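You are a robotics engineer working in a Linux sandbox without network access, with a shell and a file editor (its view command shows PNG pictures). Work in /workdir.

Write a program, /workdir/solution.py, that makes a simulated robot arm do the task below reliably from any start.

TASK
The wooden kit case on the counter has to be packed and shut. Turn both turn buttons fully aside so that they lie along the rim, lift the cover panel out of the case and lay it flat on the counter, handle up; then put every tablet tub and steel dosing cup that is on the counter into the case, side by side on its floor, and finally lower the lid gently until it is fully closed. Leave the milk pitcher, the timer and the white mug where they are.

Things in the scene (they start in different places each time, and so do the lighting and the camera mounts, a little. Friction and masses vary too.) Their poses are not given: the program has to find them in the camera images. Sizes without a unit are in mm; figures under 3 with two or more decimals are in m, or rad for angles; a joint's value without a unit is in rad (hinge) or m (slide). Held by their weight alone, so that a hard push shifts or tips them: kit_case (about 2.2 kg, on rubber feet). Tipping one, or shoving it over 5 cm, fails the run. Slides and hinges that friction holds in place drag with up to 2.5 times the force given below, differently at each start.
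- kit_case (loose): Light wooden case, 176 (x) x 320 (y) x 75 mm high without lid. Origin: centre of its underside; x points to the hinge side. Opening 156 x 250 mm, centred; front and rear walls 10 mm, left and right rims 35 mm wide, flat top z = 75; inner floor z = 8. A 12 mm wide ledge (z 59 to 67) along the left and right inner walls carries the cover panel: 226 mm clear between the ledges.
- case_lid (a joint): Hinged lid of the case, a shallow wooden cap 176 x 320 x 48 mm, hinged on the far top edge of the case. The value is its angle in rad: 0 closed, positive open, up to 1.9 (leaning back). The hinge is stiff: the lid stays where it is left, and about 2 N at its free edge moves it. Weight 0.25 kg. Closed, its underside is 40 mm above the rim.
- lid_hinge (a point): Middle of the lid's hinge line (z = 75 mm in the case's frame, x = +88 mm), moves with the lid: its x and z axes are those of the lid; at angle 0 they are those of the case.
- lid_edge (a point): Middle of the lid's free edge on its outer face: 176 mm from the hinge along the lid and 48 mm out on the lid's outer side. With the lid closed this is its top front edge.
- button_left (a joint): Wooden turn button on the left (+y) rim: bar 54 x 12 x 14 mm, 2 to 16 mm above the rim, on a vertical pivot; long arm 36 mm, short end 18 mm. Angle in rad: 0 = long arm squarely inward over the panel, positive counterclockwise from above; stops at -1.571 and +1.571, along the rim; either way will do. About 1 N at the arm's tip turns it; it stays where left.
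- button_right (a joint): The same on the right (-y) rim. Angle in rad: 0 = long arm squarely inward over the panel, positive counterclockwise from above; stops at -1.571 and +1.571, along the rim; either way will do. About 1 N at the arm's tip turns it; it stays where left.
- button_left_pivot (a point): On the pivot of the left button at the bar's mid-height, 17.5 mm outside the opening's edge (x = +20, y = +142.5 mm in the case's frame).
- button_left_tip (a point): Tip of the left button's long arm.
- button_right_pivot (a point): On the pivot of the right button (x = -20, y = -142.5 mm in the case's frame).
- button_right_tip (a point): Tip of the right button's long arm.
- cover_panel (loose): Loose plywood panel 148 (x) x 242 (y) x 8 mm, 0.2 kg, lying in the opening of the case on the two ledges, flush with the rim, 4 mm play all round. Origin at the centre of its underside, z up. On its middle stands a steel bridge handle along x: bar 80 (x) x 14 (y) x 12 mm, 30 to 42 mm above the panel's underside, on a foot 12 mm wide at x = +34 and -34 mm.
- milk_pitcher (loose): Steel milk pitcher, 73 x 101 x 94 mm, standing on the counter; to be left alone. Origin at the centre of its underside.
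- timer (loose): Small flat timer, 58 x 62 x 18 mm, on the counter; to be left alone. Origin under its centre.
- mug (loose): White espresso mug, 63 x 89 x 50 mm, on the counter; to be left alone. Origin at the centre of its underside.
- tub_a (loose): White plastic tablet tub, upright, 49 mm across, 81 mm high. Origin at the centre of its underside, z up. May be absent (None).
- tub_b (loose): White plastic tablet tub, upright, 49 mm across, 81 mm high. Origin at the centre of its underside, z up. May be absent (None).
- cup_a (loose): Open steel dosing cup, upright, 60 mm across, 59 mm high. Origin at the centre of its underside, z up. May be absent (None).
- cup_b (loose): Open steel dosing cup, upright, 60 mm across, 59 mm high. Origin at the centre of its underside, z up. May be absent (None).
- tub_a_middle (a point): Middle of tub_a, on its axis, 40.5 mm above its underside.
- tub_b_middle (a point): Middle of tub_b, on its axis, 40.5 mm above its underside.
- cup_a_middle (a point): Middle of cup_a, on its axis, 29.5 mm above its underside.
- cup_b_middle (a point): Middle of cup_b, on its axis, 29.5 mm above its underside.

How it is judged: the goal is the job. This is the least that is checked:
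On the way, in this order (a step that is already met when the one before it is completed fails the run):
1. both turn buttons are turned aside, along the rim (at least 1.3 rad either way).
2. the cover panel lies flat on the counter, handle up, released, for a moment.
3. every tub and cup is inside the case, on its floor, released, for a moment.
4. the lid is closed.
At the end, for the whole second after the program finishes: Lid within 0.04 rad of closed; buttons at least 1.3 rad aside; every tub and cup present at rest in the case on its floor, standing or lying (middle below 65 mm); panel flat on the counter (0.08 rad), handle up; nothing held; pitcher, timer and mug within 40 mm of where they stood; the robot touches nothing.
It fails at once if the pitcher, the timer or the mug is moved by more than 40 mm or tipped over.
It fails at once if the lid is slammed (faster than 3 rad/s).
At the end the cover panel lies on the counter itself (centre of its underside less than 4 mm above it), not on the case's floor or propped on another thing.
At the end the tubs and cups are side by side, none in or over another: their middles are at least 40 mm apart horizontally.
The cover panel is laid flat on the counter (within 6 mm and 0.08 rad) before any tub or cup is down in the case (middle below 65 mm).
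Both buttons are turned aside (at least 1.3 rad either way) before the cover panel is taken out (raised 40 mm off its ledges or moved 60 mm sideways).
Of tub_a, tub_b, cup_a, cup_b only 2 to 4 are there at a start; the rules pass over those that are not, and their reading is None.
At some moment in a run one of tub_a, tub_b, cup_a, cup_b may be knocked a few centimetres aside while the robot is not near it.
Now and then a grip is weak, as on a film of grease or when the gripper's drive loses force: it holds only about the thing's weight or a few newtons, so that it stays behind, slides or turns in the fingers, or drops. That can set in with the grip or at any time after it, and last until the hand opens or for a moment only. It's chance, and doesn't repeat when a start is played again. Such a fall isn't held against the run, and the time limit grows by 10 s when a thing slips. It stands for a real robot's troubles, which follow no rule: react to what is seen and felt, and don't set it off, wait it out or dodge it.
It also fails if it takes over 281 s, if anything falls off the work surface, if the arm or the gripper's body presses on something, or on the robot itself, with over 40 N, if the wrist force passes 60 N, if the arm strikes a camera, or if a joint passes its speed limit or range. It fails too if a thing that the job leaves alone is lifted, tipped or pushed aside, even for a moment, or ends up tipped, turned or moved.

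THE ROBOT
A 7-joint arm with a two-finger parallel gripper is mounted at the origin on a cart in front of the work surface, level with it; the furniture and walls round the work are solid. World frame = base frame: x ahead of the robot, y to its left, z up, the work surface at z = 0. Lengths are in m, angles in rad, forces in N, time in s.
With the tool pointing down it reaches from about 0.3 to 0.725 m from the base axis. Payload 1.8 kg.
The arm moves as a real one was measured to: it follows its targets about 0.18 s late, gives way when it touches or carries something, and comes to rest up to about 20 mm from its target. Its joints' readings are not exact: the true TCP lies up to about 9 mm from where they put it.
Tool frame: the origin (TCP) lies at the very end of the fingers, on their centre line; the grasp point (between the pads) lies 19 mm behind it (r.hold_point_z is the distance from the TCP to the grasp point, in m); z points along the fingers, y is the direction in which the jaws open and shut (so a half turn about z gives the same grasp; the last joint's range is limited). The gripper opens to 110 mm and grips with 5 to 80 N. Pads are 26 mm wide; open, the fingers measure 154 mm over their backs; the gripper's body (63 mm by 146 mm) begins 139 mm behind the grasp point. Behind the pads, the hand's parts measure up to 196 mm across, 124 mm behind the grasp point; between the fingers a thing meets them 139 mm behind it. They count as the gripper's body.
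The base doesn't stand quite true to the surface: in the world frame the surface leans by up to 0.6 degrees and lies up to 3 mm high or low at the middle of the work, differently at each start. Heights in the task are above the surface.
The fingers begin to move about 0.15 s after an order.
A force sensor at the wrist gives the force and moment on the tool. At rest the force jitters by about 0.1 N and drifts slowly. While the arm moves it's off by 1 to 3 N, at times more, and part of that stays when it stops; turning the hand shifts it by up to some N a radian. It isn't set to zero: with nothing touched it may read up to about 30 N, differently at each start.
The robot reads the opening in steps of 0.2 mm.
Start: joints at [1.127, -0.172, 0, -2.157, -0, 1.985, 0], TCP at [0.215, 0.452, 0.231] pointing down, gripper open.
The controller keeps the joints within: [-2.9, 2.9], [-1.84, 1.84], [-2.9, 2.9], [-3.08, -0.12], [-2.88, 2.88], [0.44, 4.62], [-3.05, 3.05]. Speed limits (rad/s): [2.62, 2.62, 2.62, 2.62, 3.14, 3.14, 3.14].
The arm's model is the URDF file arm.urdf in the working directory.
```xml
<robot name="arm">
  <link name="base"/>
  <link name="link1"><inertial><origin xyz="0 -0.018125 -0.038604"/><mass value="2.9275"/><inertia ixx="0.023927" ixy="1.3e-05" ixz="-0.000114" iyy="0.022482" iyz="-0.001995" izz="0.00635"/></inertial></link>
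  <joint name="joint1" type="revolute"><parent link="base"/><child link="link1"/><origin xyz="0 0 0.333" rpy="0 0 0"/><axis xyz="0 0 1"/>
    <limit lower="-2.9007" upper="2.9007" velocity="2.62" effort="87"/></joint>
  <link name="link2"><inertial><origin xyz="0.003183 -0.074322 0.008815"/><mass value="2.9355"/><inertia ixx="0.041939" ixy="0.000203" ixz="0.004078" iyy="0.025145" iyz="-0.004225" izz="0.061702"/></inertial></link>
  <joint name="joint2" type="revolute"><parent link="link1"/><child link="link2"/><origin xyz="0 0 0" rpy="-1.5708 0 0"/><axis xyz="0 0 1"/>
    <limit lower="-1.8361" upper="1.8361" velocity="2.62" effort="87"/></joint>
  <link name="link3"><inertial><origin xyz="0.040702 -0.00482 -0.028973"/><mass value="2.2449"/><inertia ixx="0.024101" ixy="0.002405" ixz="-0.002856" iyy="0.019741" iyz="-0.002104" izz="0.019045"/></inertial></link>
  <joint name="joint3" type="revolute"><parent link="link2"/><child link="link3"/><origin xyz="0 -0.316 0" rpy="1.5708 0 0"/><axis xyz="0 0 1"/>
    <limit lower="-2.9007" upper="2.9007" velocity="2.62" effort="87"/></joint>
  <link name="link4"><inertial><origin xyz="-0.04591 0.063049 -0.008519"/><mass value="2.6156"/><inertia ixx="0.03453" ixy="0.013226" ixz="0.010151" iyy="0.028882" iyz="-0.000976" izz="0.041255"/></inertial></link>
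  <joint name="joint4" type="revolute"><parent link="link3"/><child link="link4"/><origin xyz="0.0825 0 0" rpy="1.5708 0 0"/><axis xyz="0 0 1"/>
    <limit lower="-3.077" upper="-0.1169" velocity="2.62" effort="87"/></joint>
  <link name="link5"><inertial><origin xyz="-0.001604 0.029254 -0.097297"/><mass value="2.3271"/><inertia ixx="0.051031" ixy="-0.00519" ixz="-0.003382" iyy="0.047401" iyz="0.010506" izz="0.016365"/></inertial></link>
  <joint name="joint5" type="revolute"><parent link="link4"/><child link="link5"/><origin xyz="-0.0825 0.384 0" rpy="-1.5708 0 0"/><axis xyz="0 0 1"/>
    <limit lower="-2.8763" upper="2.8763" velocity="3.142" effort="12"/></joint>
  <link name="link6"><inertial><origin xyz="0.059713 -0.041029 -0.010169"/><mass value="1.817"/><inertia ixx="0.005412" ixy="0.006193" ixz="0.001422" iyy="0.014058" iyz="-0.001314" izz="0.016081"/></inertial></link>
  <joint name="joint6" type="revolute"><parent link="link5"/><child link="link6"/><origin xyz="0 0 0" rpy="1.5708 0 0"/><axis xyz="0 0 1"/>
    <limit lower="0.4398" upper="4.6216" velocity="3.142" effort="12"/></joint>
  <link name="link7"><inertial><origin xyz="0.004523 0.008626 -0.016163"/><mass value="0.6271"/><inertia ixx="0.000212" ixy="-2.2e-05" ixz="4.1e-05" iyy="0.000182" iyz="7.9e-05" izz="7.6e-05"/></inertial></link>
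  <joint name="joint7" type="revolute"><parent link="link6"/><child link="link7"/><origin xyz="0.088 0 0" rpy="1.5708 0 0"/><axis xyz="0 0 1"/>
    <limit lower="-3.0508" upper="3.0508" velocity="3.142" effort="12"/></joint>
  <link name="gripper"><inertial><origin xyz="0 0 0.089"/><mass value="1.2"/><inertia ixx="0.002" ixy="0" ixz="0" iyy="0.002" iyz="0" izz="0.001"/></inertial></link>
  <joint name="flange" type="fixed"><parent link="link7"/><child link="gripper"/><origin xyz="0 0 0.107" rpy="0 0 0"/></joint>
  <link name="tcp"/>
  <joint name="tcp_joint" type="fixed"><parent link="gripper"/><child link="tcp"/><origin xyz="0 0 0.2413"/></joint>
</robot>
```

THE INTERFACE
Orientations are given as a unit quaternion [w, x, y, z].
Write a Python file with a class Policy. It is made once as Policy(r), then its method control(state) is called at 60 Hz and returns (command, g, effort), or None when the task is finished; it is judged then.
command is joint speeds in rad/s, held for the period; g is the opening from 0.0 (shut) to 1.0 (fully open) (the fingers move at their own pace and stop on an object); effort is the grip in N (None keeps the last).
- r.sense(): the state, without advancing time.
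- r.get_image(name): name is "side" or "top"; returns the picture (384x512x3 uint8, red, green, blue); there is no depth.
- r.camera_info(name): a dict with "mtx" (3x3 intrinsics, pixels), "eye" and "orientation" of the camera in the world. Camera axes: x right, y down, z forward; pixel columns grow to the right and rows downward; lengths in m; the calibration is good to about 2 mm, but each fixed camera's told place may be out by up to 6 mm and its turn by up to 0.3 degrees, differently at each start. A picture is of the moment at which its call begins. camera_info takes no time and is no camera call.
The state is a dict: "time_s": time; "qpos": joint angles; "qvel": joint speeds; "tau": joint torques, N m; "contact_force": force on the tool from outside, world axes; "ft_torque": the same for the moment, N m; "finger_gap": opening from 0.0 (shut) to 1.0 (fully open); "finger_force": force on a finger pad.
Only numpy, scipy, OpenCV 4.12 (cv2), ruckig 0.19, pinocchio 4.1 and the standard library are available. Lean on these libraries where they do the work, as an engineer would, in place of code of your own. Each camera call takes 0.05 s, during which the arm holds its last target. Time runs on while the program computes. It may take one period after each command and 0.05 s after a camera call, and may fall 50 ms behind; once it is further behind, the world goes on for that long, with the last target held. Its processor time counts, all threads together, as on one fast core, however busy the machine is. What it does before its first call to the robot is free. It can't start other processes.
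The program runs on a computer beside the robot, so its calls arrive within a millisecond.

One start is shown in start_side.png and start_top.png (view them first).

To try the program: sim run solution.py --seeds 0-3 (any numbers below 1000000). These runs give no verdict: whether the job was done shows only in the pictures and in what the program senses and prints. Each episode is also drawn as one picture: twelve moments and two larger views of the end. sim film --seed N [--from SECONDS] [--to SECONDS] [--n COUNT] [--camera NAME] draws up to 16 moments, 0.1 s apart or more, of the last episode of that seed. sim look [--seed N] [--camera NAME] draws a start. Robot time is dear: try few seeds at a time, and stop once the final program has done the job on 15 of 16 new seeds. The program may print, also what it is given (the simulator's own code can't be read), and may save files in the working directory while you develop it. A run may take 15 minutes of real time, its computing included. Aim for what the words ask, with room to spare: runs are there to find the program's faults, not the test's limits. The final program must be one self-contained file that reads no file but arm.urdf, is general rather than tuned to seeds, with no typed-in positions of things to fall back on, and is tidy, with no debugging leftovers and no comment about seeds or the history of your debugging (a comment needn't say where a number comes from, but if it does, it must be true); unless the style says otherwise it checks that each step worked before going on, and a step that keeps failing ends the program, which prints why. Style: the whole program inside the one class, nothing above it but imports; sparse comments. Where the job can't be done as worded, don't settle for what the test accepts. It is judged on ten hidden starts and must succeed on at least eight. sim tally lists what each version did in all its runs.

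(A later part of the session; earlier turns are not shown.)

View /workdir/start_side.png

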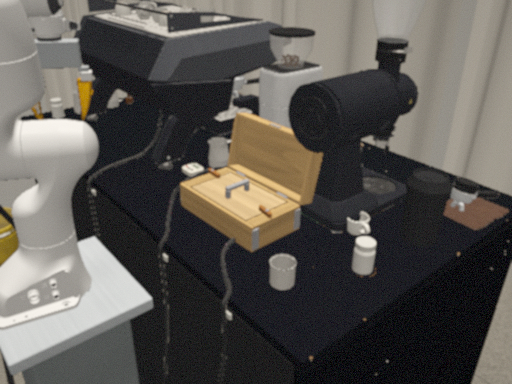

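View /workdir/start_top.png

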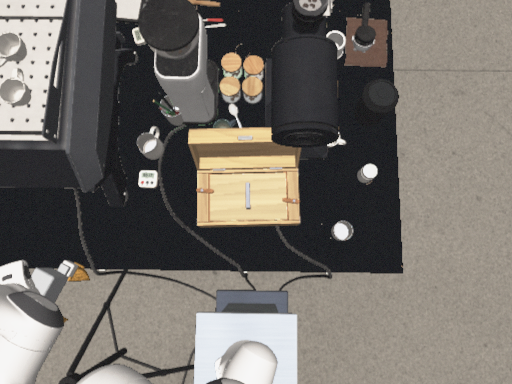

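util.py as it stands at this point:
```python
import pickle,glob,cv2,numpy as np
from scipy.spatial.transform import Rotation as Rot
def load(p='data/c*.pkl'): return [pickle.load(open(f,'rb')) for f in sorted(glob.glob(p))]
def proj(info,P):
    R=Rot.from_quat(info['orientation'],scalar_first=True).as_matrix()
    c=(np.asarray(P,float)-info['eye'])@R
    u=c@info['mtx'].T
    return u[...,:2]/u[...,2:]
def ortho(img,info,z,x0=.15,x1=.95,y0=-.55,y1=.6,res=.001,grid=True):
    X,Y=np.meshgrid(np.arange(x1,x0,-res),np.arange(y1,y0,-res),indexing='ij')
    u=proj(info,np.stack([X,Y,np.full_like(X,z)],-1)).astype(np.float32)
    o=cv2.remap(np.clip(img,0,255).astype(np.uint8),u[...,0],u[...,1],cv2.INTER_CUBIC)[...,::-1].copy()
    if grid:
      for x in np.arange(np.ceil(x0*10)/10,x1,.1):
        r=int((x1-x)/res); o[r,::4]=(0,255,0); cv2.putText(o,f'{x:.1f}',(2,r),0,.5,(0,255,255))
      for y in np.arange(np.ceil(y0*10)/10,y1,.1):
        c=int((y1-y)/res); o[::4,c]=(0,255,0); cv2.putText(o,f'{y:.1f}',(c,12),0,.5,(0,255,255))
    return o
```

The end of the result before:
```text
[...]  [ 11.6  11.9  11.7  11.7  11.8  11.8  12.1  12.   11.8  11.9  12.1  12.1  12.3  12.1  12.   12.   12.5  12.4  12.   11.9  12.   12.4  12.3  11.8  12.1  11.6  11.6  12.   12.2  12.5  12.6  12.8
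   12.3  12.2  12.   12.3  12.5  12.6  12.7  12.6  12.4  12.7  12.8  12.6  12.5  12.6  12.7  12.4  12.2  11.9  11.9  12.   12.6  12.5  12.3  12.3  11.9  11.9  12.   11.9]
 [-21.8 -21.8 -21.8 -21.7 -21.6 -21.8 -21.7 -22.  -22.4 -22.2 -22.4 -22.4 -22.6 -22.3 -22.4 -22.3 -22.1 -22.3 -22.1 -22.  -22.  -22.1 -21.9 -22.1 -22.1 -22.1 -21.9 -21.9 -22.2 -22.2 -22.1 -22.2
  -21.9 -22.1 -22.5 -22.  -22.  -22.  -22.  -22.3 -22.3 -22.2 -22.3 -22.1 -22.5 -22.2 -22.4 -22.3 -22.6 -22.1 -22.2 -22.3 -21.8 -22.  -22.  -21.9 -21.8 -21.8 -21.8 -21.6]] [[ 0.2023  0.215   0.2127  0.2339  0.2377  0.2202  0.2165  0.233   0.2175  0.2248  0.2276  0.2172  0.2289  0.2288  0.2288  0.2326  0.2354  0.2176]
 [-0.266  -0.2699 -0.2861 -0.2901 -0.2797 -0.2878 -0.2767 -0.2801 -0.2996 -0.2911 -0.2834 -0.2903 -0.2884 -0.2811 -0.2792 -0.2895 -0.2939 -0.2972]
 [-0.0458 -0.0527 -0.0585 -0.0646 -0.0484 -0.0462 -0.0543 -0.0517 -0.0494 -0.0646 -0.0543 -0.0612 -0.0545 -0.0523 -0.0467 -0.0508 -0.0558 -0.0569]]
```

```bash
cd /workdir; cat > exp2.py <<'E'
import numpy as np, pickle
class Policy:
    def __init__(s,r): s.g=s.run(); s.log=[]
    def control(s,st):
        s.st=st
        try: v=next(s.g)
        except StopIteration: return None
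        return v,1,30
    def run(s):
        np.set_printoptions(precision=0,suppress=True,linewidth=250)
        for j in (0,1,3,5,6):
          for sg in(-1,1):
            q0=s.st['qpos'][j];L=[]
            for i in range(40):
                v=np.zeros(7); v[j]=sg*2.0*(i<2)
                yield v
                L.append((s.st['qpos'][j]-q0)*1e3*sg)
            print(j,np.array(L))
E
sim run exp2.py --seeds 1
```

```text
seed 1: ran (7.97 s)
  peaks (forces smoothed over 0.04 s; joint_speed as a share of its limit): {'wrist_N': 3.17, 'joint_speed': 0.13}
  printed:
    0 [ 0. -0.  0. -0.  0.  1.  3.  6. 10. 15. 20. 25. 31. 36. 41. 45. 50. 53. 56. 59. 62. 63. 65. 66. 67. 68. 68. 68. 68. 68. 68. 68. 68. 68. 68. 68. 68. 68. 68. 68.]
    0 [-0. -0. -0. -0.  0.  1.  3.  6. 10. 15. 20. 26. 32. 37. 42. 47. 51. 55. 59. 62. 64. 66. 68. 69. 70. 70. 70. 70. 70. 70. 70. 70. 70. 70. 70. 70. 70. 70. 70. 70.]
    1 [-0. -0. -0. -0.  0.  1.  1.  3.  5.  7. 10. 14. 17. 21. 25. 28. 32. 36. 39. 43. 46. 48. 51. 53. 55. 56. 57. 58. 59. 59. 60. 60. 60. 60. 60. 60. 60. 60. 60. 60.]
    1 [ 0.  0.  0.  0.  0.  1.  2.  3.  5.  8. 11. 15. 19. 23. 27. 31. 35. 39. 43. 47. 50. 53. 56. 58. 60. 61. 62. 63. 64. 64. 64. 64. 64. 64. 64. 64. 64. 64. 64. 64.]
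    3 [-0. -0. -0. -0. -0.  1.  2.  5.  8. 12. 17. 22. 26. 31. 35. 39. 43. 46. 49. 52. 54. 56. 57. 58. 59. 60. 60. 60. 60. 60. 60. 60. 60. 60. 60. 60. 60. 60. 60. 60.]
    3 [-0. -0.  0.  0.  0.  1.  3.  5.  9. 13. 18. 23. 28. 33. 38. 42. 46. 50. 53. 56. 58. 60. 62. 63. 64. 64. 65. 65. 65. 65. 65. 65. 65. 65. 65. 65. 65. 65. 65. 65.]
    5 [ 0.  0.  0.  0.  0.  1.  5. 10. 16. 22. 27. 31. 35. 38. 41. 43. 45. 46. 47. 48. 48. 49. 49. 49. 49. 50. 50. 50. 50. 50. 50. 50. 50. 50. 50. 50. 50. 50. 50. 50.]
    5 [ 0. -0. -0. -0. -0.  1.  3.  6. 10. 14. 18. 22. 25. 27. 29. 31. 32. 33. 34. 34. 35. 35. 35. 35. 35. 36. 36. 36. 36. 36. 36. 36. 36. 36. 36. 36. 36. 36. 36. 36.]
    6 [-0. -0. -0.  0. -0.  1.  5. 11. 16. 20. 24. 28. 31. 33. 35. 37. 39. 40. 41. 42. 43. 44. 45. 45. 46. 46. 47. 47. 47. 47. 48. 48. 48. 48. 48. 48. 48. 48. 48. 48.]
    6 [-0. -0. -0. -0. -0.  1.  4.  8. 12. 16. 19. 22. 25. 27. 29. 30. 32. 33. 34. 35. 35. 36. 37. 37. 38. 38. 38. 38. 39. 39. 39. 39. 39. 39. 39. 40. 40. 40. 40. 40.]
seed 1 drawn, picture: /workdir/pics/film_27_1.png
1 run
```

```bash
cd /workdir; cat > an3.py <<'E'
from util import *
D=load()
T=[];S=[]
for d in D:
  for n,L,sl in(('top',T,np.s_[70:300,100:420]),('side',S,np.s_[90:320,110:430])):
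    im=np.mean(d[n],0).astype(np.float32)[sl]
    R,G,B=im.transpose(2,0,1);V=im.max(2)
    wood=(R-B>30)&(R-B>.22*R)&(R>80)
    grey=(V>85)&~wood
    o=np.zeros(im.shape,np.uint8);o[wood]=(0,140,255);o[grey]=255;L.append(o)
cv2.imwrite('pics/a.png',np.vstack([np.hstack(T[i:i+6]) for i in range(0,24,6)]))
cv2.imwrite('pics/b.png',np.vstack([np.hstack(S[i:i+6]) for i in range(0,24,6)]))
im=np.mean(D[0]['top'],0);np.set_printoptions(linewidth=200)
print(im[222:242,250].astype(int).T);print(im[200:215,200:212,0].astype(int));print(im[184:198,218].astype(int).T);print(im[204,340:370].astype(int).T)
E
python3 an3.py
```

View /workdir/pics/a.png

View /workdir/pics/b.png

```text
[[231 229 228 231 233 231 227 233 233 237 219 131 108  61  31  29  29  28  30  30]
 [211 205 204 209 213 208 194 196 195 204 177 105  88  53  31  27  30  28  31  32]
 [161 159 157 161 163 161 149 150 150 157 136  82  70  48  35  32  35  32  35  35]]
[[ 30  27  31  28 127 223 232 228 229 234 238 238]
 [ 30  31  28  31 164 226 231 228 230 235 239 238]
 [ 29  30  29  28 191 229 229 229 231 236 239 239]
 [ 29  30  26  47 220 233 229 229 231 235 238 239]
 [ 26  32  30  63 222 233 228 229 232 236 238 239]
 [ 29  31  27 104 224 233 228 228 233 237 239 239]
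 [ 28  28  24 150 226 231 228 229 234 237 239 239]
 [ 27  29  27 197 231 231 228 230 234 238 239 240]
 [ 31  27  29 225 235 229 227 231 235 238 239 240]
 [ 29  30  45 221 234 228 227 231 236 238 239 239]
 [ 28  28  70 222 233 227 227 231 237 239 240 239]
 [ 32  31 114 223 232 227 228 232 238 239 239 239]
 [ 29  32 156 227 231 227 230 233 238 239 239 239]
 [ 34  29 198 232 232 229 230 234 238 239 239 238]
 [ 26  27 226 236 234 232 230 235 238 239 239 238]]
[[187 194 204 196 192 194 196 197 175 172 219 223 230 233]
 [144 146 152 146 141 137 136 137 124 141 188 195 206 212]
 [108 109 112 107 102  95  95  95  88 107 143 148 157 165]]
[[ 28  50 120 135 134 191 228 234 235 235 237 236 236 236 235 235 235 233 172 136 138 138 140 133  76  28  27  31  31  29]
 [ 30  50 116 131 130 187 225 231 231 232 233 233 233 232 232 232 231 229 168 133 133 134 135 130  75  30  26  33  34  29]
 [ 34  51 113 126 125 182 220 226 227 228 229 228 228 228 229 228 226 224 161 128 130 130 131 127  75  32  33  35  36  33]]
```

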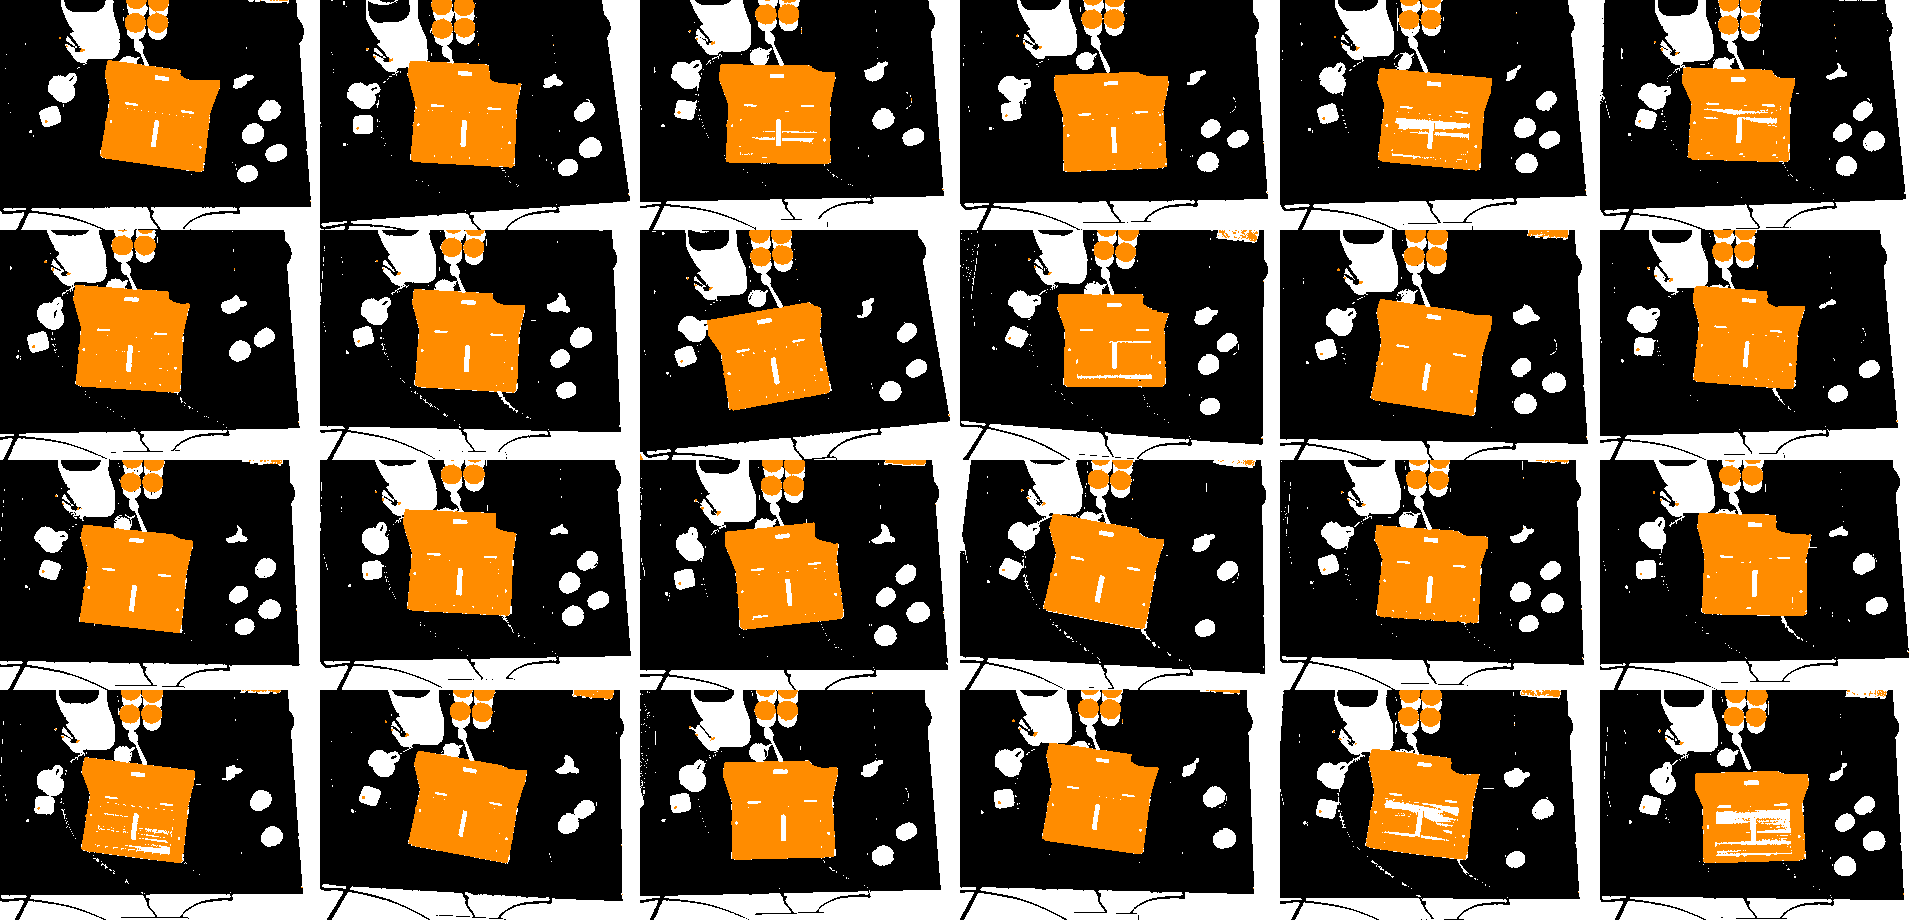

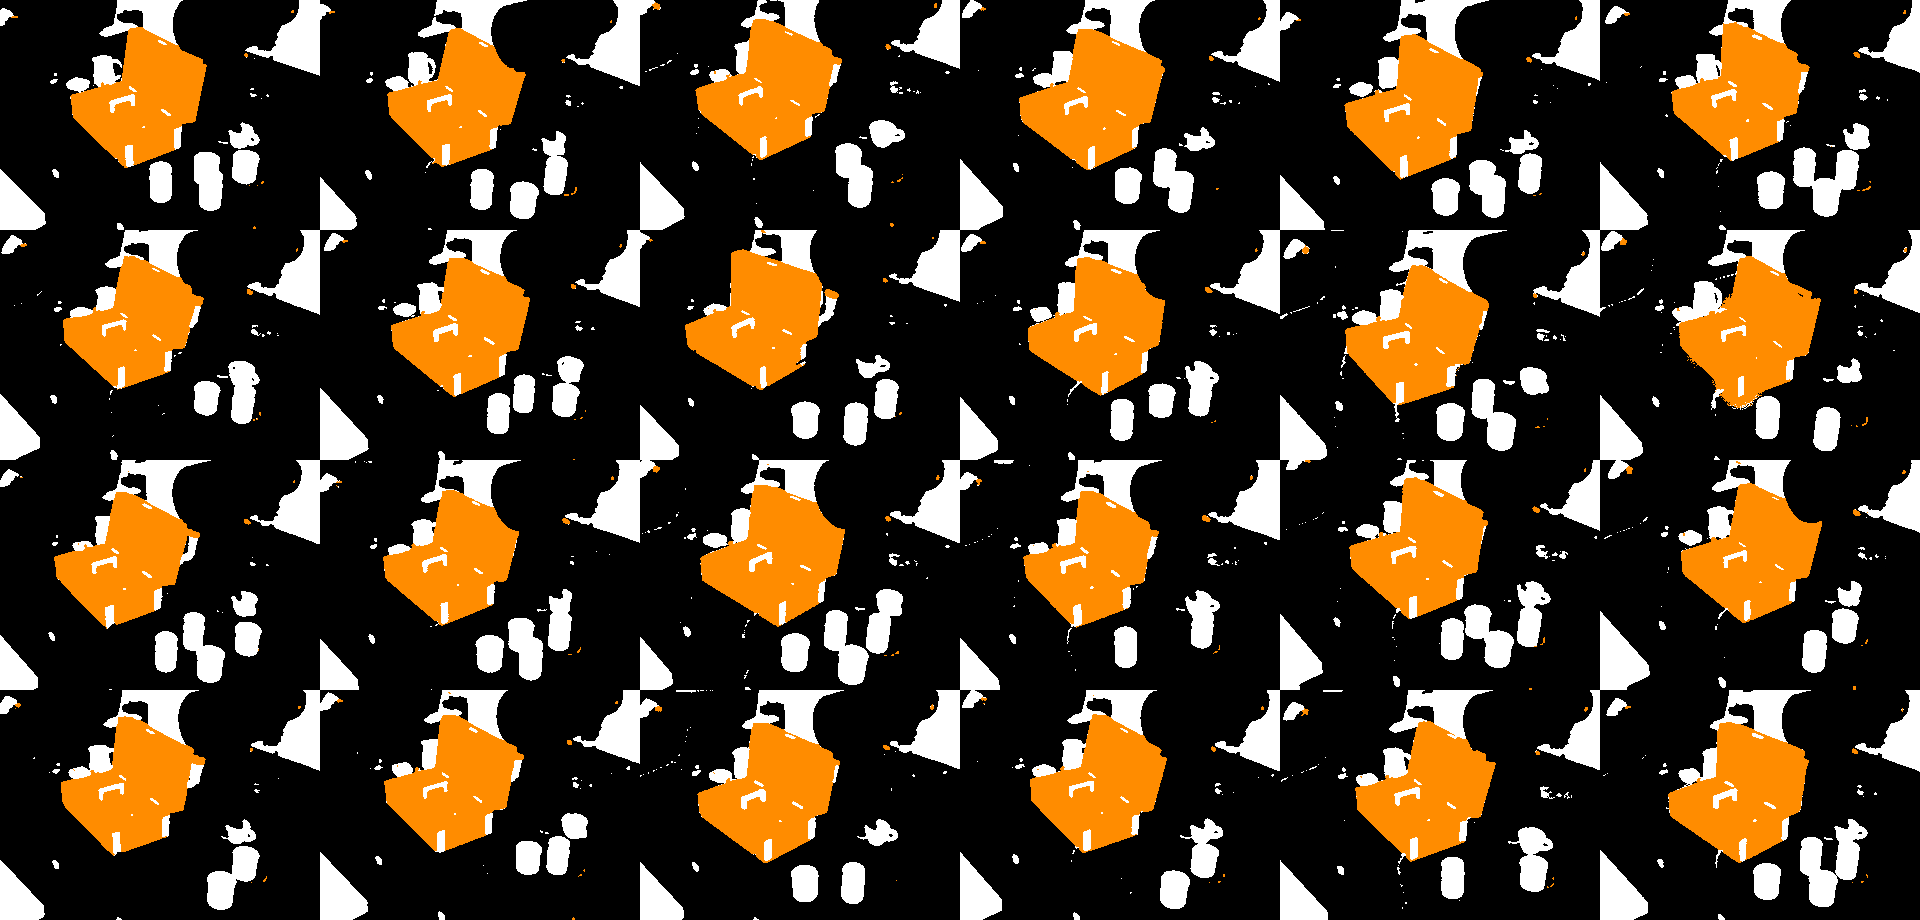

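```bash
cd /workdir; cat > vis.py <<'E'
import itertools

import cv2
import numpy as np
from scipy.optimize import least_squares
from scipy.spatial.transform import Rotation


class Policy:
    ZOOM = 2
    RIM, FLOOR = 0.075, 0.008
    SIZES = {"tub": (0.0245, 0.081), "cup": (0.030, 0.059)}
    COUNTER = (0.285, 0.78, -0.495, 0.50)

    def load_cameras(self):
        self.cams = {}
        for name in ("top", "side"):
            info = self.r.camera_info(name)
            K = np.array(info["mtx"], float)
            K[:2] *= self.ZOOM
            K[:2, 2] += (self.ZOOM - 1) / 2
            R = Rotation.from_quat(np.roll(info["orientation"], -1)).as_matrix()
            self.cams[name] = (K, R, np.array(info["eye"], float))
        self.img, self.wood, self.pale = {}, {}, {}

    def project(self, cam, points):
        K, R, eye = self.cams[cam]
        u = (points - eye) @ (R @ K.T)
        return u[..., :2] / u[..., 2:]

    def unproject(self, cam, pixels, z):
        K, R, eye = self.cams[cam]
        ray = np.insert(np.asarray(pixels, float), 2, 1.0, axis=-1) @ (R @ np.linalg.inv(K)).T
        return eye + ray * (z - eye[2]) / ray[..., 2:]

    def grab(self, cams=("top", "side"), frames=3):
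        for cam in cams:
            img = np.mean([self.r.get_image(cam) for _ in range(frames)], axis=0, dtype=np.float32)
            img = cv2.resize(img, None, fx=self.ZOOM, fy=self.ZOOM, interpolation=cv2.INTER_LINEAR)
            red, _, blue = cv2.split(img)
            warm = red - blue > np.maximum(0.14 * red, 24)
            self.img[cam] = img
            self.wood[cam] = np.uint8(warm & (red > 85))
            self.pale[cam] = np.uint8(~warm & (red > 80))

    @staticmethod
    def turn(angle):
        c, s = np.cos(angle), np.sin(angle)
        return np.array([[c, -s, 0], [s, c, 0], [0, 0, 1]])

    def from_case(self, points, case=None):
        x, y, yaw = self.case if case is None else case
        return np.asarray(points, float) @ self.turn(yaw).T + [x, y, 0]

    def to_case(self, points):
        return (np.asarray(points, float) - [*self.case[:2], 0]) @ self.turn(self.case[2])

    def on_lid(self, angle, along, y, out):
        c, s = np.cos(angle), np.sin(angle)
        return np.array([0.088 - along * c + out * s, y, self.RIM + along * s + out * c])

    @staticmethod
    def outline(mask):
        contours, _ = cv2.findContours(mask, cv2.RETR_EXTERNAL, cv2.CHAIN_APPROX_NONE)
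        return [c[:, 0] for c in sorted(contours, key=cv2.contourArea, reverse=True)]

    def hull_distance(self, cam, solid, pixels):
        """Signed distance of boundary pixels from the silhouette of a convex solid."""
        u = self.project(cam, solid)
        u = u[cv2.convexHull(np.float32(u), returnPoints=False)[:, 0]]
        edge = np.roll(u, -1, axis=0) - u
        normal = edge[:, ::-1] * [1, -1] / np.linalg.norm(edge, axis=1, keepdims=True)
        return (pixels @ normal.T - (u * normal).sum(1)).max(1) + 0.5

    def draw(self, cam, solid, canvas=None):
        canvas = np.zeros_like(self.pale[cam]) if canvas is None else canvas
        hull = cv2.convexHull(np.int32(self.project(cam, solid) * 8))
        return cv2.fillConvexPoly(canvas, hull, 1, shift=3)

    def case_solids(self, case, lid):
        box = list(itertools.product((-0.088, 0.088), (-0.16, 0.16), (0, self.RIM)))
        cap = [self.on_lid(lid, *p) for p in itertools.product((0, 0.176), (-0.16, 0.16), (0, 0.048))]
        return self.from_case(box, case), self.from_case(cap, case)

    def find_case(self, lids):
        """Fit the case and its lid to the wood's outline; shift the side camera to agree with the top one."""
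        edges = {cam: self.outline(self.wood[cam])[0][::4] for cam in self.cams}
        if self.case is None:
            rim = self.unproject("top", edges["top"], self.RIM)
            self.case = np.array([rim[:, 0].min() + 0.1, np.median(rim[:, 1]), 0.0])

        def misfit(p):
            solids = self.case_solids(p[:3], p[3])
            views = (("top", edges["top"]), ("side", edges["side"] - 1000 * p[4:]))
            return np.concatenate([np.minimum(*[self.hull_distance(cam, s, px) for s in solids]) for cam, px in views])

        fits = []
        for lid in lids:
            p = np.r_[self.case, lid, 0, 0]
            for scale in (6, 1):
                fit = least_squares(misfit, p, loss="cauchy", f_scale=scale, x_scale=[1, 1, 6, 6, 1, 1], ftol=1e-4, max_nfev=40)
                p = fit.x
            fits.append(fit)
        fit = min(fits, key=lambda f: f.cost)
        self.case, self.lid = fit.x[:3], fit.x[3]
        self.cams["side"][0][:2, 2] += 1000 * fit.x[4:]
        return np.mean(np.abs(fit.fun) < 2)

    def button_angle(self, side):
        pivot = side * np.array([0.02, 0.1425, 0]) + [0, 0, self.RIM + 0.014]
        angles = np.linspace(-1.75, 1.75, 141)
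        bar = np.array(list(itertools.product(np.linspace(0.012, 0.032, 9), (-0.003, 0, 0.003), (0,))))
        points = np.array([pivot + bar @ self.turn(a - side * np.pi / 2).T for a in angles])
        rgb = self.sample("top", self.from_case(points)).mean(1)
        tone = rgb[:, 1] / rgb[:, 0]
        weight = np.maximum(tone.min() + 0.4 * (np.median(tone) - tone.min()) - tone, 0)
        weight *= np.abs(angles - angles[tone.argmin()]) < 0.4
        return weight @ angles / weight.sum(), tone.min(), np.median(tone)

    def sample(self, cam, points, image=None):
        u = np.float32(self.project(cam, points))
        return cv2.remap(self.img[cam] if image is None else image, u[..., 0], u[..., 1], cv2.INTER_LINEAR)

    def cylinder(self, kind, lying, pose, base):
        radius, height = self.SIZES[kind]
        a = np.linspace(0, 2 * np.pi, 20, endpoint=False)
        ring = radius * np.c_[np.cos(a), np.sin(a), 0 * a]
        points = np.vstack([ring - [0, 0, height / 2], ring + [0, 0, height / 2]])
        if lying:
            points = points[:, ::-1] @ self.turn(pose[2]).T
        return points + [pose[0], pose[1], base + (radius if lying else height / 2)]
E
cat > tv.py <<'E'
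from util import *
import vis,time
np.set_printoptions(precision=3,suppress=True,linewidth=200)
class R:
    def __init__(s,d): s.d=d;s.i=0
    def camera_info(s,n): return s.d['info'][n]
    def get_image(s,n): s.i+=1; return s.d[n][s.i%len(s.d[n])]
if __name__=='__main__':
 for d in load():
    P=vis.Policy();P.r=R(d);P.load_cameras();P.case=None;t=time.process_time();P.grab();t1=time.process_time()
    c=P.cams['side'][0][:2,2].copy()
    f=P.find_case([1.75]);print(P.case,round(P.lid,3),P.cams['side'][0][:2,2]-c,round(f,2),np.array(P.button_angle(1)),np.array(P.button_angle(-1)),round(t1-t,2),round(time.process_time()-t1,2))
    m=cv2.morphologyEx(P.pale['top'],cv2.MORPH_OPEN,np.ones((5,5)))
    n,l,s,c=cv2.connectedComponentsWithStats(m);w=P.unproject('top',c,.035)
    print('     ',[ (w[i,:2].round(2).tolist(),int(s[i,4])) for i in range(n) if .3<w[i,0]<.76 and -.5<w[i,1]<-.15 and 60<s[i,4]<4000])
E
OMP_NUM_THREADS=1 python3 tv.py
```

```text
[ 0.507 -0.002 -0.147] 1.776 [-4.974  1.512] 0.74 [0.287 0.705 0.843] [0.213 0.706 0.821] 0.06 0.06
      [([0.69, -0.29], 728), ([0.59, -0.37], 1492), ([0.52, -0.32], 1477), ([0.45, -0.39], 1240), ([0.39, -0.29], 1156)]
[ 0.518  0.019 -0.124] 1.834 [ 2.378 -0.531] 0.75 [0.01  0.726 0.855] [0.301 0.726 0.863] 0.06 0.09
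      [([0.68, -0.28], 708), ([0.57, -0.37], 1196), ([0.45, -0.38], 1494), ([0.4, -0.3], 1119)]
[ 0.48   0.035 -0.031] 1.799 [6.887 0.771] 0.76 [-0.072  0.714  0.889] [0.127 0.716 0.881] 0.05 0.09
      [([0.68, -0.28], 1140), ([0.69, -0.48], 81), ([0.65, -0.5], 739), ([0.56, -0.49], 454), ([0.53, -0.3], 1428), ([0.51, -0.49], 159), ([0.46, -0.5], 683), ([0.47, -0.39], 1223), ([0.4, -0.49], 72), ([0.36, -0.49], 242), ([0.32, -0.49], 79)]
[ 0.47  -0.009  0.026] 1.79 [-1.171  1.365] 0.91 [-0.3    0.721  0.886] [-0.011  0.718  0.897] 0.05 0.06
      [([0.68, -0.28], 640), ([0.51, -0.32], 1101), ([0.48, -0.41], 1185), ([0.4, -0.31], 1365)]
[ 0.486  0.    -0.12 ] 1.711 [-4.833 -3.251] 0.8 [0.057 0.734 0.885] [0.109 0.727 0.878] 0.04 0.07
      [([0.7, -0.28], 443), ([0.6, -0.38], 1196), ([0.51, -0.3], 1390), ([0.47, -0.38], 1155), ([0.39, -0.3], 1426)]
[ 0.514  0.035 -0.069] 1.657 [-3.005 -2.843] 0.75 [0.204 0.74  0.871] [0.151 0.736 0.864] 0.04 0.07
      [([0.7, -0.3], 593), ([0.57, -0.37], 1142), ([0.5, -0.3], 1061), ([0.47, -0.4], 1401), ([0.39, -0.3], 1337)]
[ 0.502  0.041 -0.078] 1.805 [-4.08  -2.658] 0.83 [-0.085  0.719  0.837] [-0.037  0.717  0.838] 0.04 0.08
      [([0.68, -0.3], 1158), ([0.57, -0.39], 1204), ([0.53, -0.31], 1422)]
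[ 0.496  0.003 -0.034] 1.813 [ 1.425 -8.009] 0.79 [-0.185  0.745  0.86 ] [-0.306  0.747  0.85 ] 0.04 0.05
      [([0.7, -0.3], 1044), ([0.59, -0.37], 1466), ([0.52, -0.3], 1111), ([0.41, -0.32], 1099)]
[0.485 0.045 0.089] 1.685 [ 0.537 -1.623] 0.85 [-0.044  0.731  0.836] [-0.119  0.728  0.835] 0.04 0.05
      [([0.68, -0.28], 694), ([0.58, -0.4], 1167), ([0.46, -0.41], 1172), ([0.39, -0.32], 1401)]
[0.524 0.002 0.084] 1.669 [-8.194  3.443] 0.81 [-0.068  0.724  0.821] [0.051 0.724 0.821] 0.04 0.05
      [([0.69, -0.29], 1128), ([0.61, -0.37], 1161), ([0.53, -0.31], 1391), ([0.39, -0.32], 1103)]
[ 0.465  0.014 -0.137] 1.837 [ 1.248 -4.866] 0.7 [0.028 0.72  0.856] [0.005 0.722 0.865] 0.04 0.05
      [([0.68, -0.31], 1330), ([0.51, -0.29], 1159), ([0.46, -0.39], 1535), ([0.39, -0.3], 1469)]
[ 0.521 -0.003 -0.108] 1.763 [-5.629 -4.337] 0.52 [0.357 0.712 0.835] [0.132 0.721 0.845] 0.04 0.05
      [([0.7, -0.28], 290), ([0.47, -0.41], 1161), ([0.4, -0.3], 1080)]
[ 0.483  0.05  -0.099] 1.805 [-3.635 -1.338] 0.84 [0.057 0.714 0.815] [-0.152  0.719  0.817] 0.04 0.06
      [([0.7, -0.29], 694), ([0.6, -0.39], 1349), ([0.51, -0.29], 1038), ([0.46, -0.39], 1393), ([0.4, -0.31], 1051)]
[ 0.525  0.043 -0.068] 1.854 [-3.7    3.896] 0.76 [0.334 0.724 0.832] [-0.14   0.725  0.834] 0.05 0.07
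      [([0.7, -0.28], 509), ([0.6, -0.37], 1238), ([0.53, -0.31], 1440), ([0.47, -0.4], 1216), ([0.42, -0.31], 1446)]
[0.512 0.012 0.115] 1.753 [0.701 3.147] 0.73 [0.039 0.715 0.869] [0.168 0.716 0.852] 0.05 0.05
      [([0.71, -0.3], 951), ([0.58, -0.37], 1263), ([0.51, -0.3], 1163), ([0.46, -0.4], 1545), ([0.39, -0.29], 1489)]
[ 0.507  0.039 -0.137] 1.747 [0.409 3.202] 0.79 [0.277 0.731 0.84 ] [0.239 0.734 0.845] 0.03 0.05
      [([0.69, -0.28], 1039), ([0.6, -0.37], 1225), ([0.41, -0.3], 1142)]
[ 0.497  0.006 -0.044] 1.659 [ 1.603 -6.219] 0.81 [0.088 0.715 0.857] [-0.08   0.718  0.852] 0.04 0.04
      [([0.7, -0.3], 801), ([0.58, -0.4], 1153), ([0.51, -0.29], 1327), ([0.47, -0.4], 1429), ([0.4, -0.32], 1070)]
[ 0.51  -0.007 -0.042] 1.811 [ 0.668 -0.647] 0.64 [-0.327  0.763  0.853] [-0.138  0.762  0.853] 0.04 0.04
      [([0.69, -0.28], 522), ([0.58, -0.36], 1477), ([0.44, -0.39], 1241)]
[ 0.493  0.051 -0.131] 1.714 [-0.524 -0.455] 0.76 [0.226 0.729 0.82 ] [0.278 0.725 0.818] 0.03 0.04
      [([0.69, -0.27], 686), ([0.59, -0.36], 1420), ([0.47, -0.39], 1402)]
[ 0.491  0.035 -0.125] 1.736 [-3.27  -4.577] 0.76 [-0.306  0.717  0.845] [-0.018  0.718  0.85 ] 0.06 0.11
      [([0.72, -0.3], 969), ([0.54, -0.33], 2542)]
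[0.479 0.006 0.012] 1.797 [-0.731 -0.808] 0.85 [-0.015  0.708  0.819] [0.098 0.707 0.831] 0.06 0.11
      [([0.68, -0.29], 907), ([0.47, -0.4], 1208), ([0.39, -0.32], 1451)]
[ 0.508  0.02  -0.116] 1.798 [-7.522 -0.773] 0.84 [-0.033  0.703  0.829] [0.02  0.703 0.826] 0.06 0.13
      [([0.69, -0.29], 633), ([0.6, -0.37], 1440), ([0.46, -0.4], 1474)]
[ 0.518  0.027 -0.115] 1.874 [-1.987  4.716] 0.7 [0.189 0.731 0.821] [-0.153  0.721  0.823] 0.05 0.11
      [([0.69, -0.29], 1350), ([0.58, -0.38], 1387), ([0.41, -0.28], 1041)]
[ 0.486 -0.01   0.048] 1.671 [-0.966 -3.079] 0.84 [0.012 0.715 0.885] [0.11  0.714 0.865] 0.05 0.12
      [([0.69, -0.29], 534), ([0.59, -0.38], 1186), ([0.53, -0.31], 1105), ([0.47, -0.4], 1442), ([0.38, -0.31], 1407)]
```

```bash
cd /workdir; cat > simj.py <<'E'
import numpy as np
def run(D,m,f,b,Kp,Ki,k,ff,amp,T,w=0.002):
    dt=1/60;q=v=0;tr=-b;s=0;buf=[0]*4;h=[0]*5;pr=pv=0;E=[]
    ts=np.arange(0,2*T+3,dt)
    sm=lambda u:(lambda u:u*u*(3-2*u))(np.clip(u,0,1))
    ref=amp*(sm(ts/T)-sm((ts-T-1.5)/T))
    for r in ref:
        vr=(r-pr)/dt;ar=(vr-pv)/dt;pr,pv=r,vr;h=h[1:]+[r];e=h[0]-q
        s=np.clip(s+(vr+k*np.sign(e)*max(abs(e)-.0007,0))*dt/w,-1,1);tr+=Ki*e*dt
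        buf=buf[1:]+[r+.13*vr+.008*ar+ff*s+Kp*e+tr]
        for _ in range(10):
            F=buf[0]+b-q-D*v
            if abs(v)<1e-6 and abs(F)<f: v=0;continue
            v2=v+(F-f*np.sign(v if abs(v)>1e-6 else F))/m*dt/10
            v=0 if v2*v<0 else v2;q+=v*dt/10
        E.append(e)
    E=np.abs(E)*1e3;n=int((T+.5)*60);return E.max(),E[n:n+60].max()
for Kp,Ki,k in[(0,2,0),(.5,3,0),(.5,2,1),(.5,2,2),(1,3,1),(1,3,2),(1,5,0),(1,4,1),(1.5,5,1)]:
    o=[]
    for amp,T in((.5,1.5),(.06,1),(.06,3)):
        r=[run(D,m,f,b,Kp,Ki,k,.013,amp,T) for D,m in((.115,.008),(.16,.015),(.1,.003)) for f in(.012,.017,.024) for b in(0,)]
        o+=[*np.max(r,0),np.mean(r,0)[1]]
    print(Kp,Ki,k,np.round(o,1))
E
python3 simj.py
cat >> vis.py <<'E'

    def region(self, x0, x1, y0, y1, z=0.0):
        return self.draw("top", np.array(list(itertools.product((x0, x1), (y0, y1), (z,)))))

    def fit_cylinder(self, kind, lying, base, seed, pixels):
        start = self.unproject("top", seed, base + 0.03)[:2]
        fits = [least_squares(lambda p: self.hull_distance("top", self.cylinder(kind, lying, p, base), pixels),
                              np.r_[start, yaw], loss="cauchy", x_scale=0.01 * np.array([1, 1, 30])[:2 + len(yaw)], ftol=1e-3, max_nfev=15)
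                for yaw in ([[-1.2], [-0.4], [0.4], [1.2]] if lying else [[]])]
        fit = min(fits, key=lambda f: f.cost)
        solid = self.cylinder(kind, lying, fit.x, base)
        return dict(kind=kind, lying=lying, base=base, solid=solid, middle=solid.mean(0), axis=fit.x[2] if lying else None,
                    fit=np.mean(np.abs(fit.fun) < 1.5))

    def find_things(self):
        """Explain each pale blob as a standing or lying tub or cup, choosing what best matches both views."""
        x0, _, y0, _ = self.COUNTER
        area = self.region(x0 + 0.01, 0.76, y0 + 0.01, self.case[1] + 0.19)
        mask = cv2.morphologyEx(self.pale["top"] & area & ~self.scenery, cv2.MORPH_OPEN, cv2.getStructuringElement(cv2.MORPH_ELLIPSE, (7, 7)))
        contours = self.outline(mask)
        cv2.drawContours(mask, contours, -1, 1, -1)
        depth = cv2.distanceTransform(mask, cv2.DIST_L2, 5)
        seeds = []
        while depth.max() > 11:
            seeds.append(cv2.minMaxLoc(depth)[3])
            cv2.circle(depth, seeds[-1], 27, 0, -1)
        options = []
        for i, seed in enumerate(seeds):
            pixels = max(contours, key=lambda c: cv2.pointPolygonTest(c, seed, False))[::2]
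            pixels = pixels[np.linalg.norm(pixels[:, None] - seeds, axis=2).argmin(1) == i]
            local = self.to_case(self.unproject("top", seed, 0.05))
            bases = (self.FLOOR, self.RIM) if abs(local[0]) < 0.095 and abs(local[1]) < 0.165 else (0.0,)
            if len(pixels) > 10:
                options.append([self.fit_cylinder(kind, lying, base, seed, pixels)
                                for kind in self.SIZES for lying in (False, True) for base in bases])
        hidden = None
        for xs, ys in (((-0.088, -0.078), (-0.16, 0.16)), ((-0.088, 0.088), (-0.16, -0.125))):
            hidden = self.draw("side", self.from_case(list(itertools.product(xs, ys, (0, self.RIM)))), hidden)

        def mismatch(things):
            top, side = np.zeros_like(mask), np.zeros_like(mask)
            for thing in things:
                self.draw("top", thing["solid"], top)
                self.draw("side", thing["solid"], side)
            return cv2.countNonZero(top ^ mask) + cv2.countNonZero((side ^ self.pale["side"]) & ~hidden)

        things = [max(o, key=lambda t: t["fit"]) for o in options]
        for i in 2 * list(range(len(things))):
            things[i] = min(options[i], key=lambda t: mismatch(things[:i] + [t] + things[i + 1:]))
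        self.dbg=[[mismatch(things[:i] + [t] + things[i + 1:])-mismatch(things) for t in options[i]] for i in range(len(things))]
        return things

    def find_handle(self):
        """The handle's top face: the steel strip on wood in the top view, its height from the side view."""
        x0, _, _, y1 = self.COUNTER
        steel = {cam: np.uint8((img[..., 0] - img[..., 2] < 0.07 * img[..., 0]) & (img[..., 0] > 80)) for cam, img in self.img.items()}
        best = None
        for contour in self.outline(steel["top"] & self.region(x0, 0.7, -0.3, y1)):
            if not 200 < cv2.contourArea(contour) < 1000:
                continue
            rect = cv2.minAreaRect(contour)
            around = np.zeros_like(steel["top"])
            cv2.polylines(around, [np.int32(cv2.boxPoints((rect[0], np.add(rect[1], 12), rect[2])))], True, 1, 3)
            if 40 < max(rect[1]) < 65 and min(rect[1]) < 22 and self.wood["top"][around > 0].mean() > 0.85:
                best = contour
                break
        if best is None:
            return None
        return cv2.minAreaRect(best)
E
cat > tv2.py <<'E'
from tv import *
for d in load():
    P=vis.Policy();P.r=R(d);P.load_cameras();P.case=None;P.grab();P.find_case([1.75]);P.scenery=0*P.pale['top'];t=time.process_time()
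    T=P.find_things();print(round(time.process_time()-t,2),np.hstack(P.find_handle()))
    for t,g in zip(T,P.dbg): print('    ',t['kind'],t['lying'],t['middle'],round(t['fit'],2),g)
E
OMP_NUM_THREADS=1 python3 tv2.py
```

```text
0 2 0 [20.9 11.9  7.  17.8  3.2  1.6 14.1  0.4  0.2]
0.5 3 0 [16.5  7.9  4.1 13.9  1.9  0.9 10.6  0.3  0.1]
0.5 2 1 [17.   8.   4.8 16.3  2.1  1.  11.8  0.3  0.2]
0.5 2 2 [17.   7.4  4.3 16.3  2.1  1.  11.8  0.3  0.2]
1 3 1 [14.4  5.9  3.3 14.1  1.7  0.7  9.3  0.2  0.2]
1 3 2 [14.4  5.6  3.1 14.1  1.7  0.7  9.3  0.2  0.2]
1 5 0 [14.   5.1  2.1 13.5  1.5  0.4  8.1  0.2  0.1]
1 4 1 [14.2  5.6  2.6 13.6  1.6  0.6  8.6  0.2  0.1]
1.5 5 1 [12.7  4.4  1.8 10.2  2.   0.8  7.3  0.2  0.1]
0.4 [509.746 407.317   7.361  51.331   8.326]
     cup False [ 0.517 -0.316  0.029] 0.97 [916, 2093, 0, 774]
     cup False [ 0.594 -0.374  0.029] 0.92 [593, 2326, 0, 901]
     tub False [ 0.388 -0.29   0.04 ] 1.0 [0, 3518, 1171, 2021]
     tub False [ 0.453 -0.385  0.04 ] 1.0 [0, 2312, 750, 1645]
0.31 [486.797 406.449   7.979  51.229   4.185]
     cup False [ 0.451 -0.379  0.029] 0.98 [1112, 2547, 0, 1017]
     tub False [ 0.394 -0.298  0.04 ] 1.0 [0, 2895, 582, 1551]
     tub False [ 0.569 -0.371  0.04 ] 1.0 [0, 2458, 547, 1642]
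0.25 [476.5 405.    7.   50.    0. ]
     cup False [ 0.527 -0.302  0.029] 0.95 [813, 1720, 0, 784]
     tub False [ 0.465 -0.392  0.04 ] 1.0 [0, 2592, 207, 1431]
     cup True [ 0.691 -0.284  0.03 ] 0.44 [624, 431, 191, 0]
0.18 [507.5 419.5  49.    7.   90. ]
     cup False [ 0.401 -0.309  0.029] 1.0 [757, 2451, 0, 1207]
     tub False [ 0.509 -0.32   0.04 ] 1.0 [0, 2124, 827, 1192]
     tub False [ 0.474 -0.407  0.04 ] 1.0 [0, 3349, 1514, 2128]
0.25 [501.    410.5     7.111  49.538   5.44 ]
     cup False [ 0.395 -0.302  0.029] 0.98 [1638, 2866, 0, 1270]
     cup False [ 0.512 -0.305  0.029] 0.92 [934, 1732, 0, 958]
     tub False [ 0.469 -0.379  0.04 ] 1.0 [0, 2852, 974, 1810]
     tub False [ 0.598 -0.38   0.04 ] 0.93 [0, 2961, 937, 2039]
0.25 [477.975 399.999   8.34   50.137   2.862]
     cup False [ 0.47  -0.399  0.029] 0.93 [1146, 2571, 0, 1068]
     cup False [ 0.392 -0.303  0.029] 1.0 [1363, 2787, 0, 865]
     tub False [ 0.5   -0.298  0.04 ] 1.0 [0, 2288, 805, 710]
     tub False [ 0.57 -0.37  0.04] 1.0 [0, 2297, 793, 631]
0.18 [458.358 396.943   7.91   50.51    5.042]
     cup False [ 0.531 -0.311  0.029] 1.0 [775, 2308, 0, 881]
     tub False [ 0.572 -0.39   0.04 ] 1.0 [0, 2860, 823, 1884]
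     cup True [ 0.687 -0.295  0.03 ] 0.37 [784, 850, 365, 0]
0.24 [493.303 396.954   7.517  50.155   3.814]
     cup False [ 0.588 -0.371  0.029] 0.85 [492, 1993, 0, 726]
     tub False [ 0.412 -0.317  0.04 ] 1.0 [0, 3257, 1167, 1701]
     tub False [ 0.514 -0.298  0.04 ] 0.98 [0, 2929, 954, 1869]
     cup False [ 0.698 -0.294  0.029] 0.26 [407, 1162, 0, 371]
0.2 [469.399 421.28   50.975   8.521  80.074]
     cup False [ 0.393 -0.316  0.029] 0.92 [724, 2494, 0, 1092]
     tub False [ 0.458 -0.408  0.04 ] 1.0 [0, 3666, 1338, 2399]
     tub False [ 0.579 -0.395  0.04 ] 1.0 [0, 3220, 1475, 2226]
0.34 [507.5 390.5  49.    7.   90. ]
     cup False [ 0.53  -0.308  0.029] 0.97 [548, 2228, 0, 870]
     tub False [ 0.393 -0.314  0.04 ] 0.98 [0, 3549, 1619, 2164]
     tub False [ 0.606 -0.363  0.04 ] 1.0 [0, 2196, 915, 1265]
     cup True [ 0.694 -0.291  0.03 ] 0.51 [720, 474, 390, 0]
0.33 [491.757 433.959   8.056  50.964   9.462]
     cup False [ 0.393 -0.297  0.029] 0.97 [742, 2593, 0, 1034]
     cup False [ 0.462 -0.392  0.029] 0.95 [611, 2436, 0, 1098]
     tub False [ 0.509 -0.286  0.04 ] 0.96 [0, 2279, 705, 830]
     cup False [ 0.683 -0.302  0.029] 0.29 [595, 839, 0, 4]
0.13 [492.048 388.421   7.142  49.329   4.764]
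     tub False [ 0.395 -0.296  0.04 ] 1.0 [0, 3437, 1297, 1822]
     tub False [ 0.473 -0.403  0.04 ] 1.0 [0, 3410, 901, 2121]
0.24 [465.71  416.463   8.037  49.874   7.306]
     cup False [ 0.459 -0.394  0.029] 0.98 [548, 2424, 0, 1106]
     cup False [ 0.598 -0.386  0.029] 0.98 [463, 2134, 0, 909]
     tub False [ 0.401 -0.308  0.04 ] 1.0 [0, 3220, 1411, 1902]
     tub False [ 0.505 -0.291  0.04 ] 1.0 [0, 2329, 810, 1006]
0.22 [478.645 383.975   8.122  50.3     4.086]
     cup False [ 0.419 -0.312  0.029] 0.92 [1318, 2486, 0, 1169]
     cup False [ 0.525 -0.307  0.029] 0.98 [1157, 1898, 0, 701]
     tub False [ 0.466 -0.392  0.04 ] 1.0 [0, 2942, 1007, 1240]
     tub False [ 0.595 -0.366  0.04 ] 0.93 [0, 3121, 1142, 2095]
0.23 [497.364 404.462  51.139   7.328  83.991]
     cup False [ 0.387 -0.292  0.029] 0.95 [1590, 3010, 0, 1410]
     cup False [ 0.461 -0.4    0.029] 1.0 [1350, 3057, 0, 1404]
     tub False [ 0.583 -0.365  0.04 ] 0.95 [0, 2950, 1215, 2055]
     tub False [ 0.508 -0.295  0.04 ] 1.0 [0, 2684, 1103, 1245]
0.19 [478.645 398.03    8.559  51.193  11.821]
     tub False [ 0.411 -0.296  0.04 ] 1.0 [0, 3330, 922, 1586]
     tub False [ 0.599 -0.364  0.04 ] 0.98 [0, 2258, 596, 1416]
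     cup True [ 0.692 -0.289  0.03 ] 0.56 [772, 979, 425, 0]
0.26 [498.293 398.983   7.723  50.409   4.764]
     cup False [ 0.471 -0.4    0.029] 0.93 [238, 2381, 0, 858]
     cup False [ 0.506 -0.294  0.029] 0.95 [637, 1748, 0, 743]
     tub False [ 0.402 -0.318  0.04 ] 1.0 [0, 3075, 1615, 1651]
     tub False [ 0.579 -0.394  0.04 ] 1.0 [0, 2988, 1103, 2022]
0.14 [508.5 386.5  51.    7.   90. ]
     cup False [ 0.578 -0.361  0.029] 0.87 [575, 1336, 0, 560]
     tub False [ 0.44 -0.39  0.04] 1.0 [0, 2746, 499, 945]
0.12 [468.608 412.806   7.463  50.073   7.943]
     cup False [ 0.469 -0.39   0.029] 0.98 [1249, 2393, 0, 1008]
     cup False [ 0.589 -0.361  0.029] 0.97 [640, 2306, 0, 1017]
0.18 [485.337 407.377   7.614  49.637  10.539]
     cup False [ 0.522 -0.307  0.029] 0.9 [1312, 1691, 0, 954]
     tub False [ 0.571 -0.356  0.04 ] 1.0 [0, 2690, 449, 568]
     cup False [ 0.71  -0.305  0.029] 0.28 [310, 1094, 0, 164]
0.18 [485.5 416.   50.    7.   90. ]
     cup False [ 0.392 -0.316  0.029] 0.89 [656, 2444, 0, 938]
     tub False [ 0.468 -0.395  0.04 ] 0.93 [0, 3028, 1415, 1632]
     cup True [ 0.687 -0.298  0.03 ] 0.44 [264, 966, 276, 0]
0.11 [471.61  393.786   7.223  48.658   8.746]
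     cup False [ 0.596 -0.369  0.029] 0.92 [351, 2184, 0, 553]
     cup False [ 0.456 -0.401  0.029] 0.91 [758, 2819, 0, 1087]
0.18 [477.893 406.052   7.335  49.033   7.595]
     cup False [ 0.579 -0.381  0.029] 0.97 [494, 2544, 0, 1010]
     cup True [ 0.687 -0.291  0.03 ] 0.56 [701, 506, 82, 0]
     tub False [ 0.412 -0.281  0.04 ] 0.98 [0, 3621, 1322, 2178]
0.24 [506.  422.5   8.   51.    0. ]
     cup False [ 0.385 -0.307  0.029] 0.95 [576, 2634, 0, 1107]
     cup False [ 0.467 -0.404  0.029] 0.95 [695, 2530, 0, 1097]
     tub False [ 0.584 -0.375  0.04 ] 0.93 [0, 3155, 1175, 2092]
     tub False [ 0.525 -0.308  0.04 ] 1.0 [0, 2583, 1068, 1909]
```

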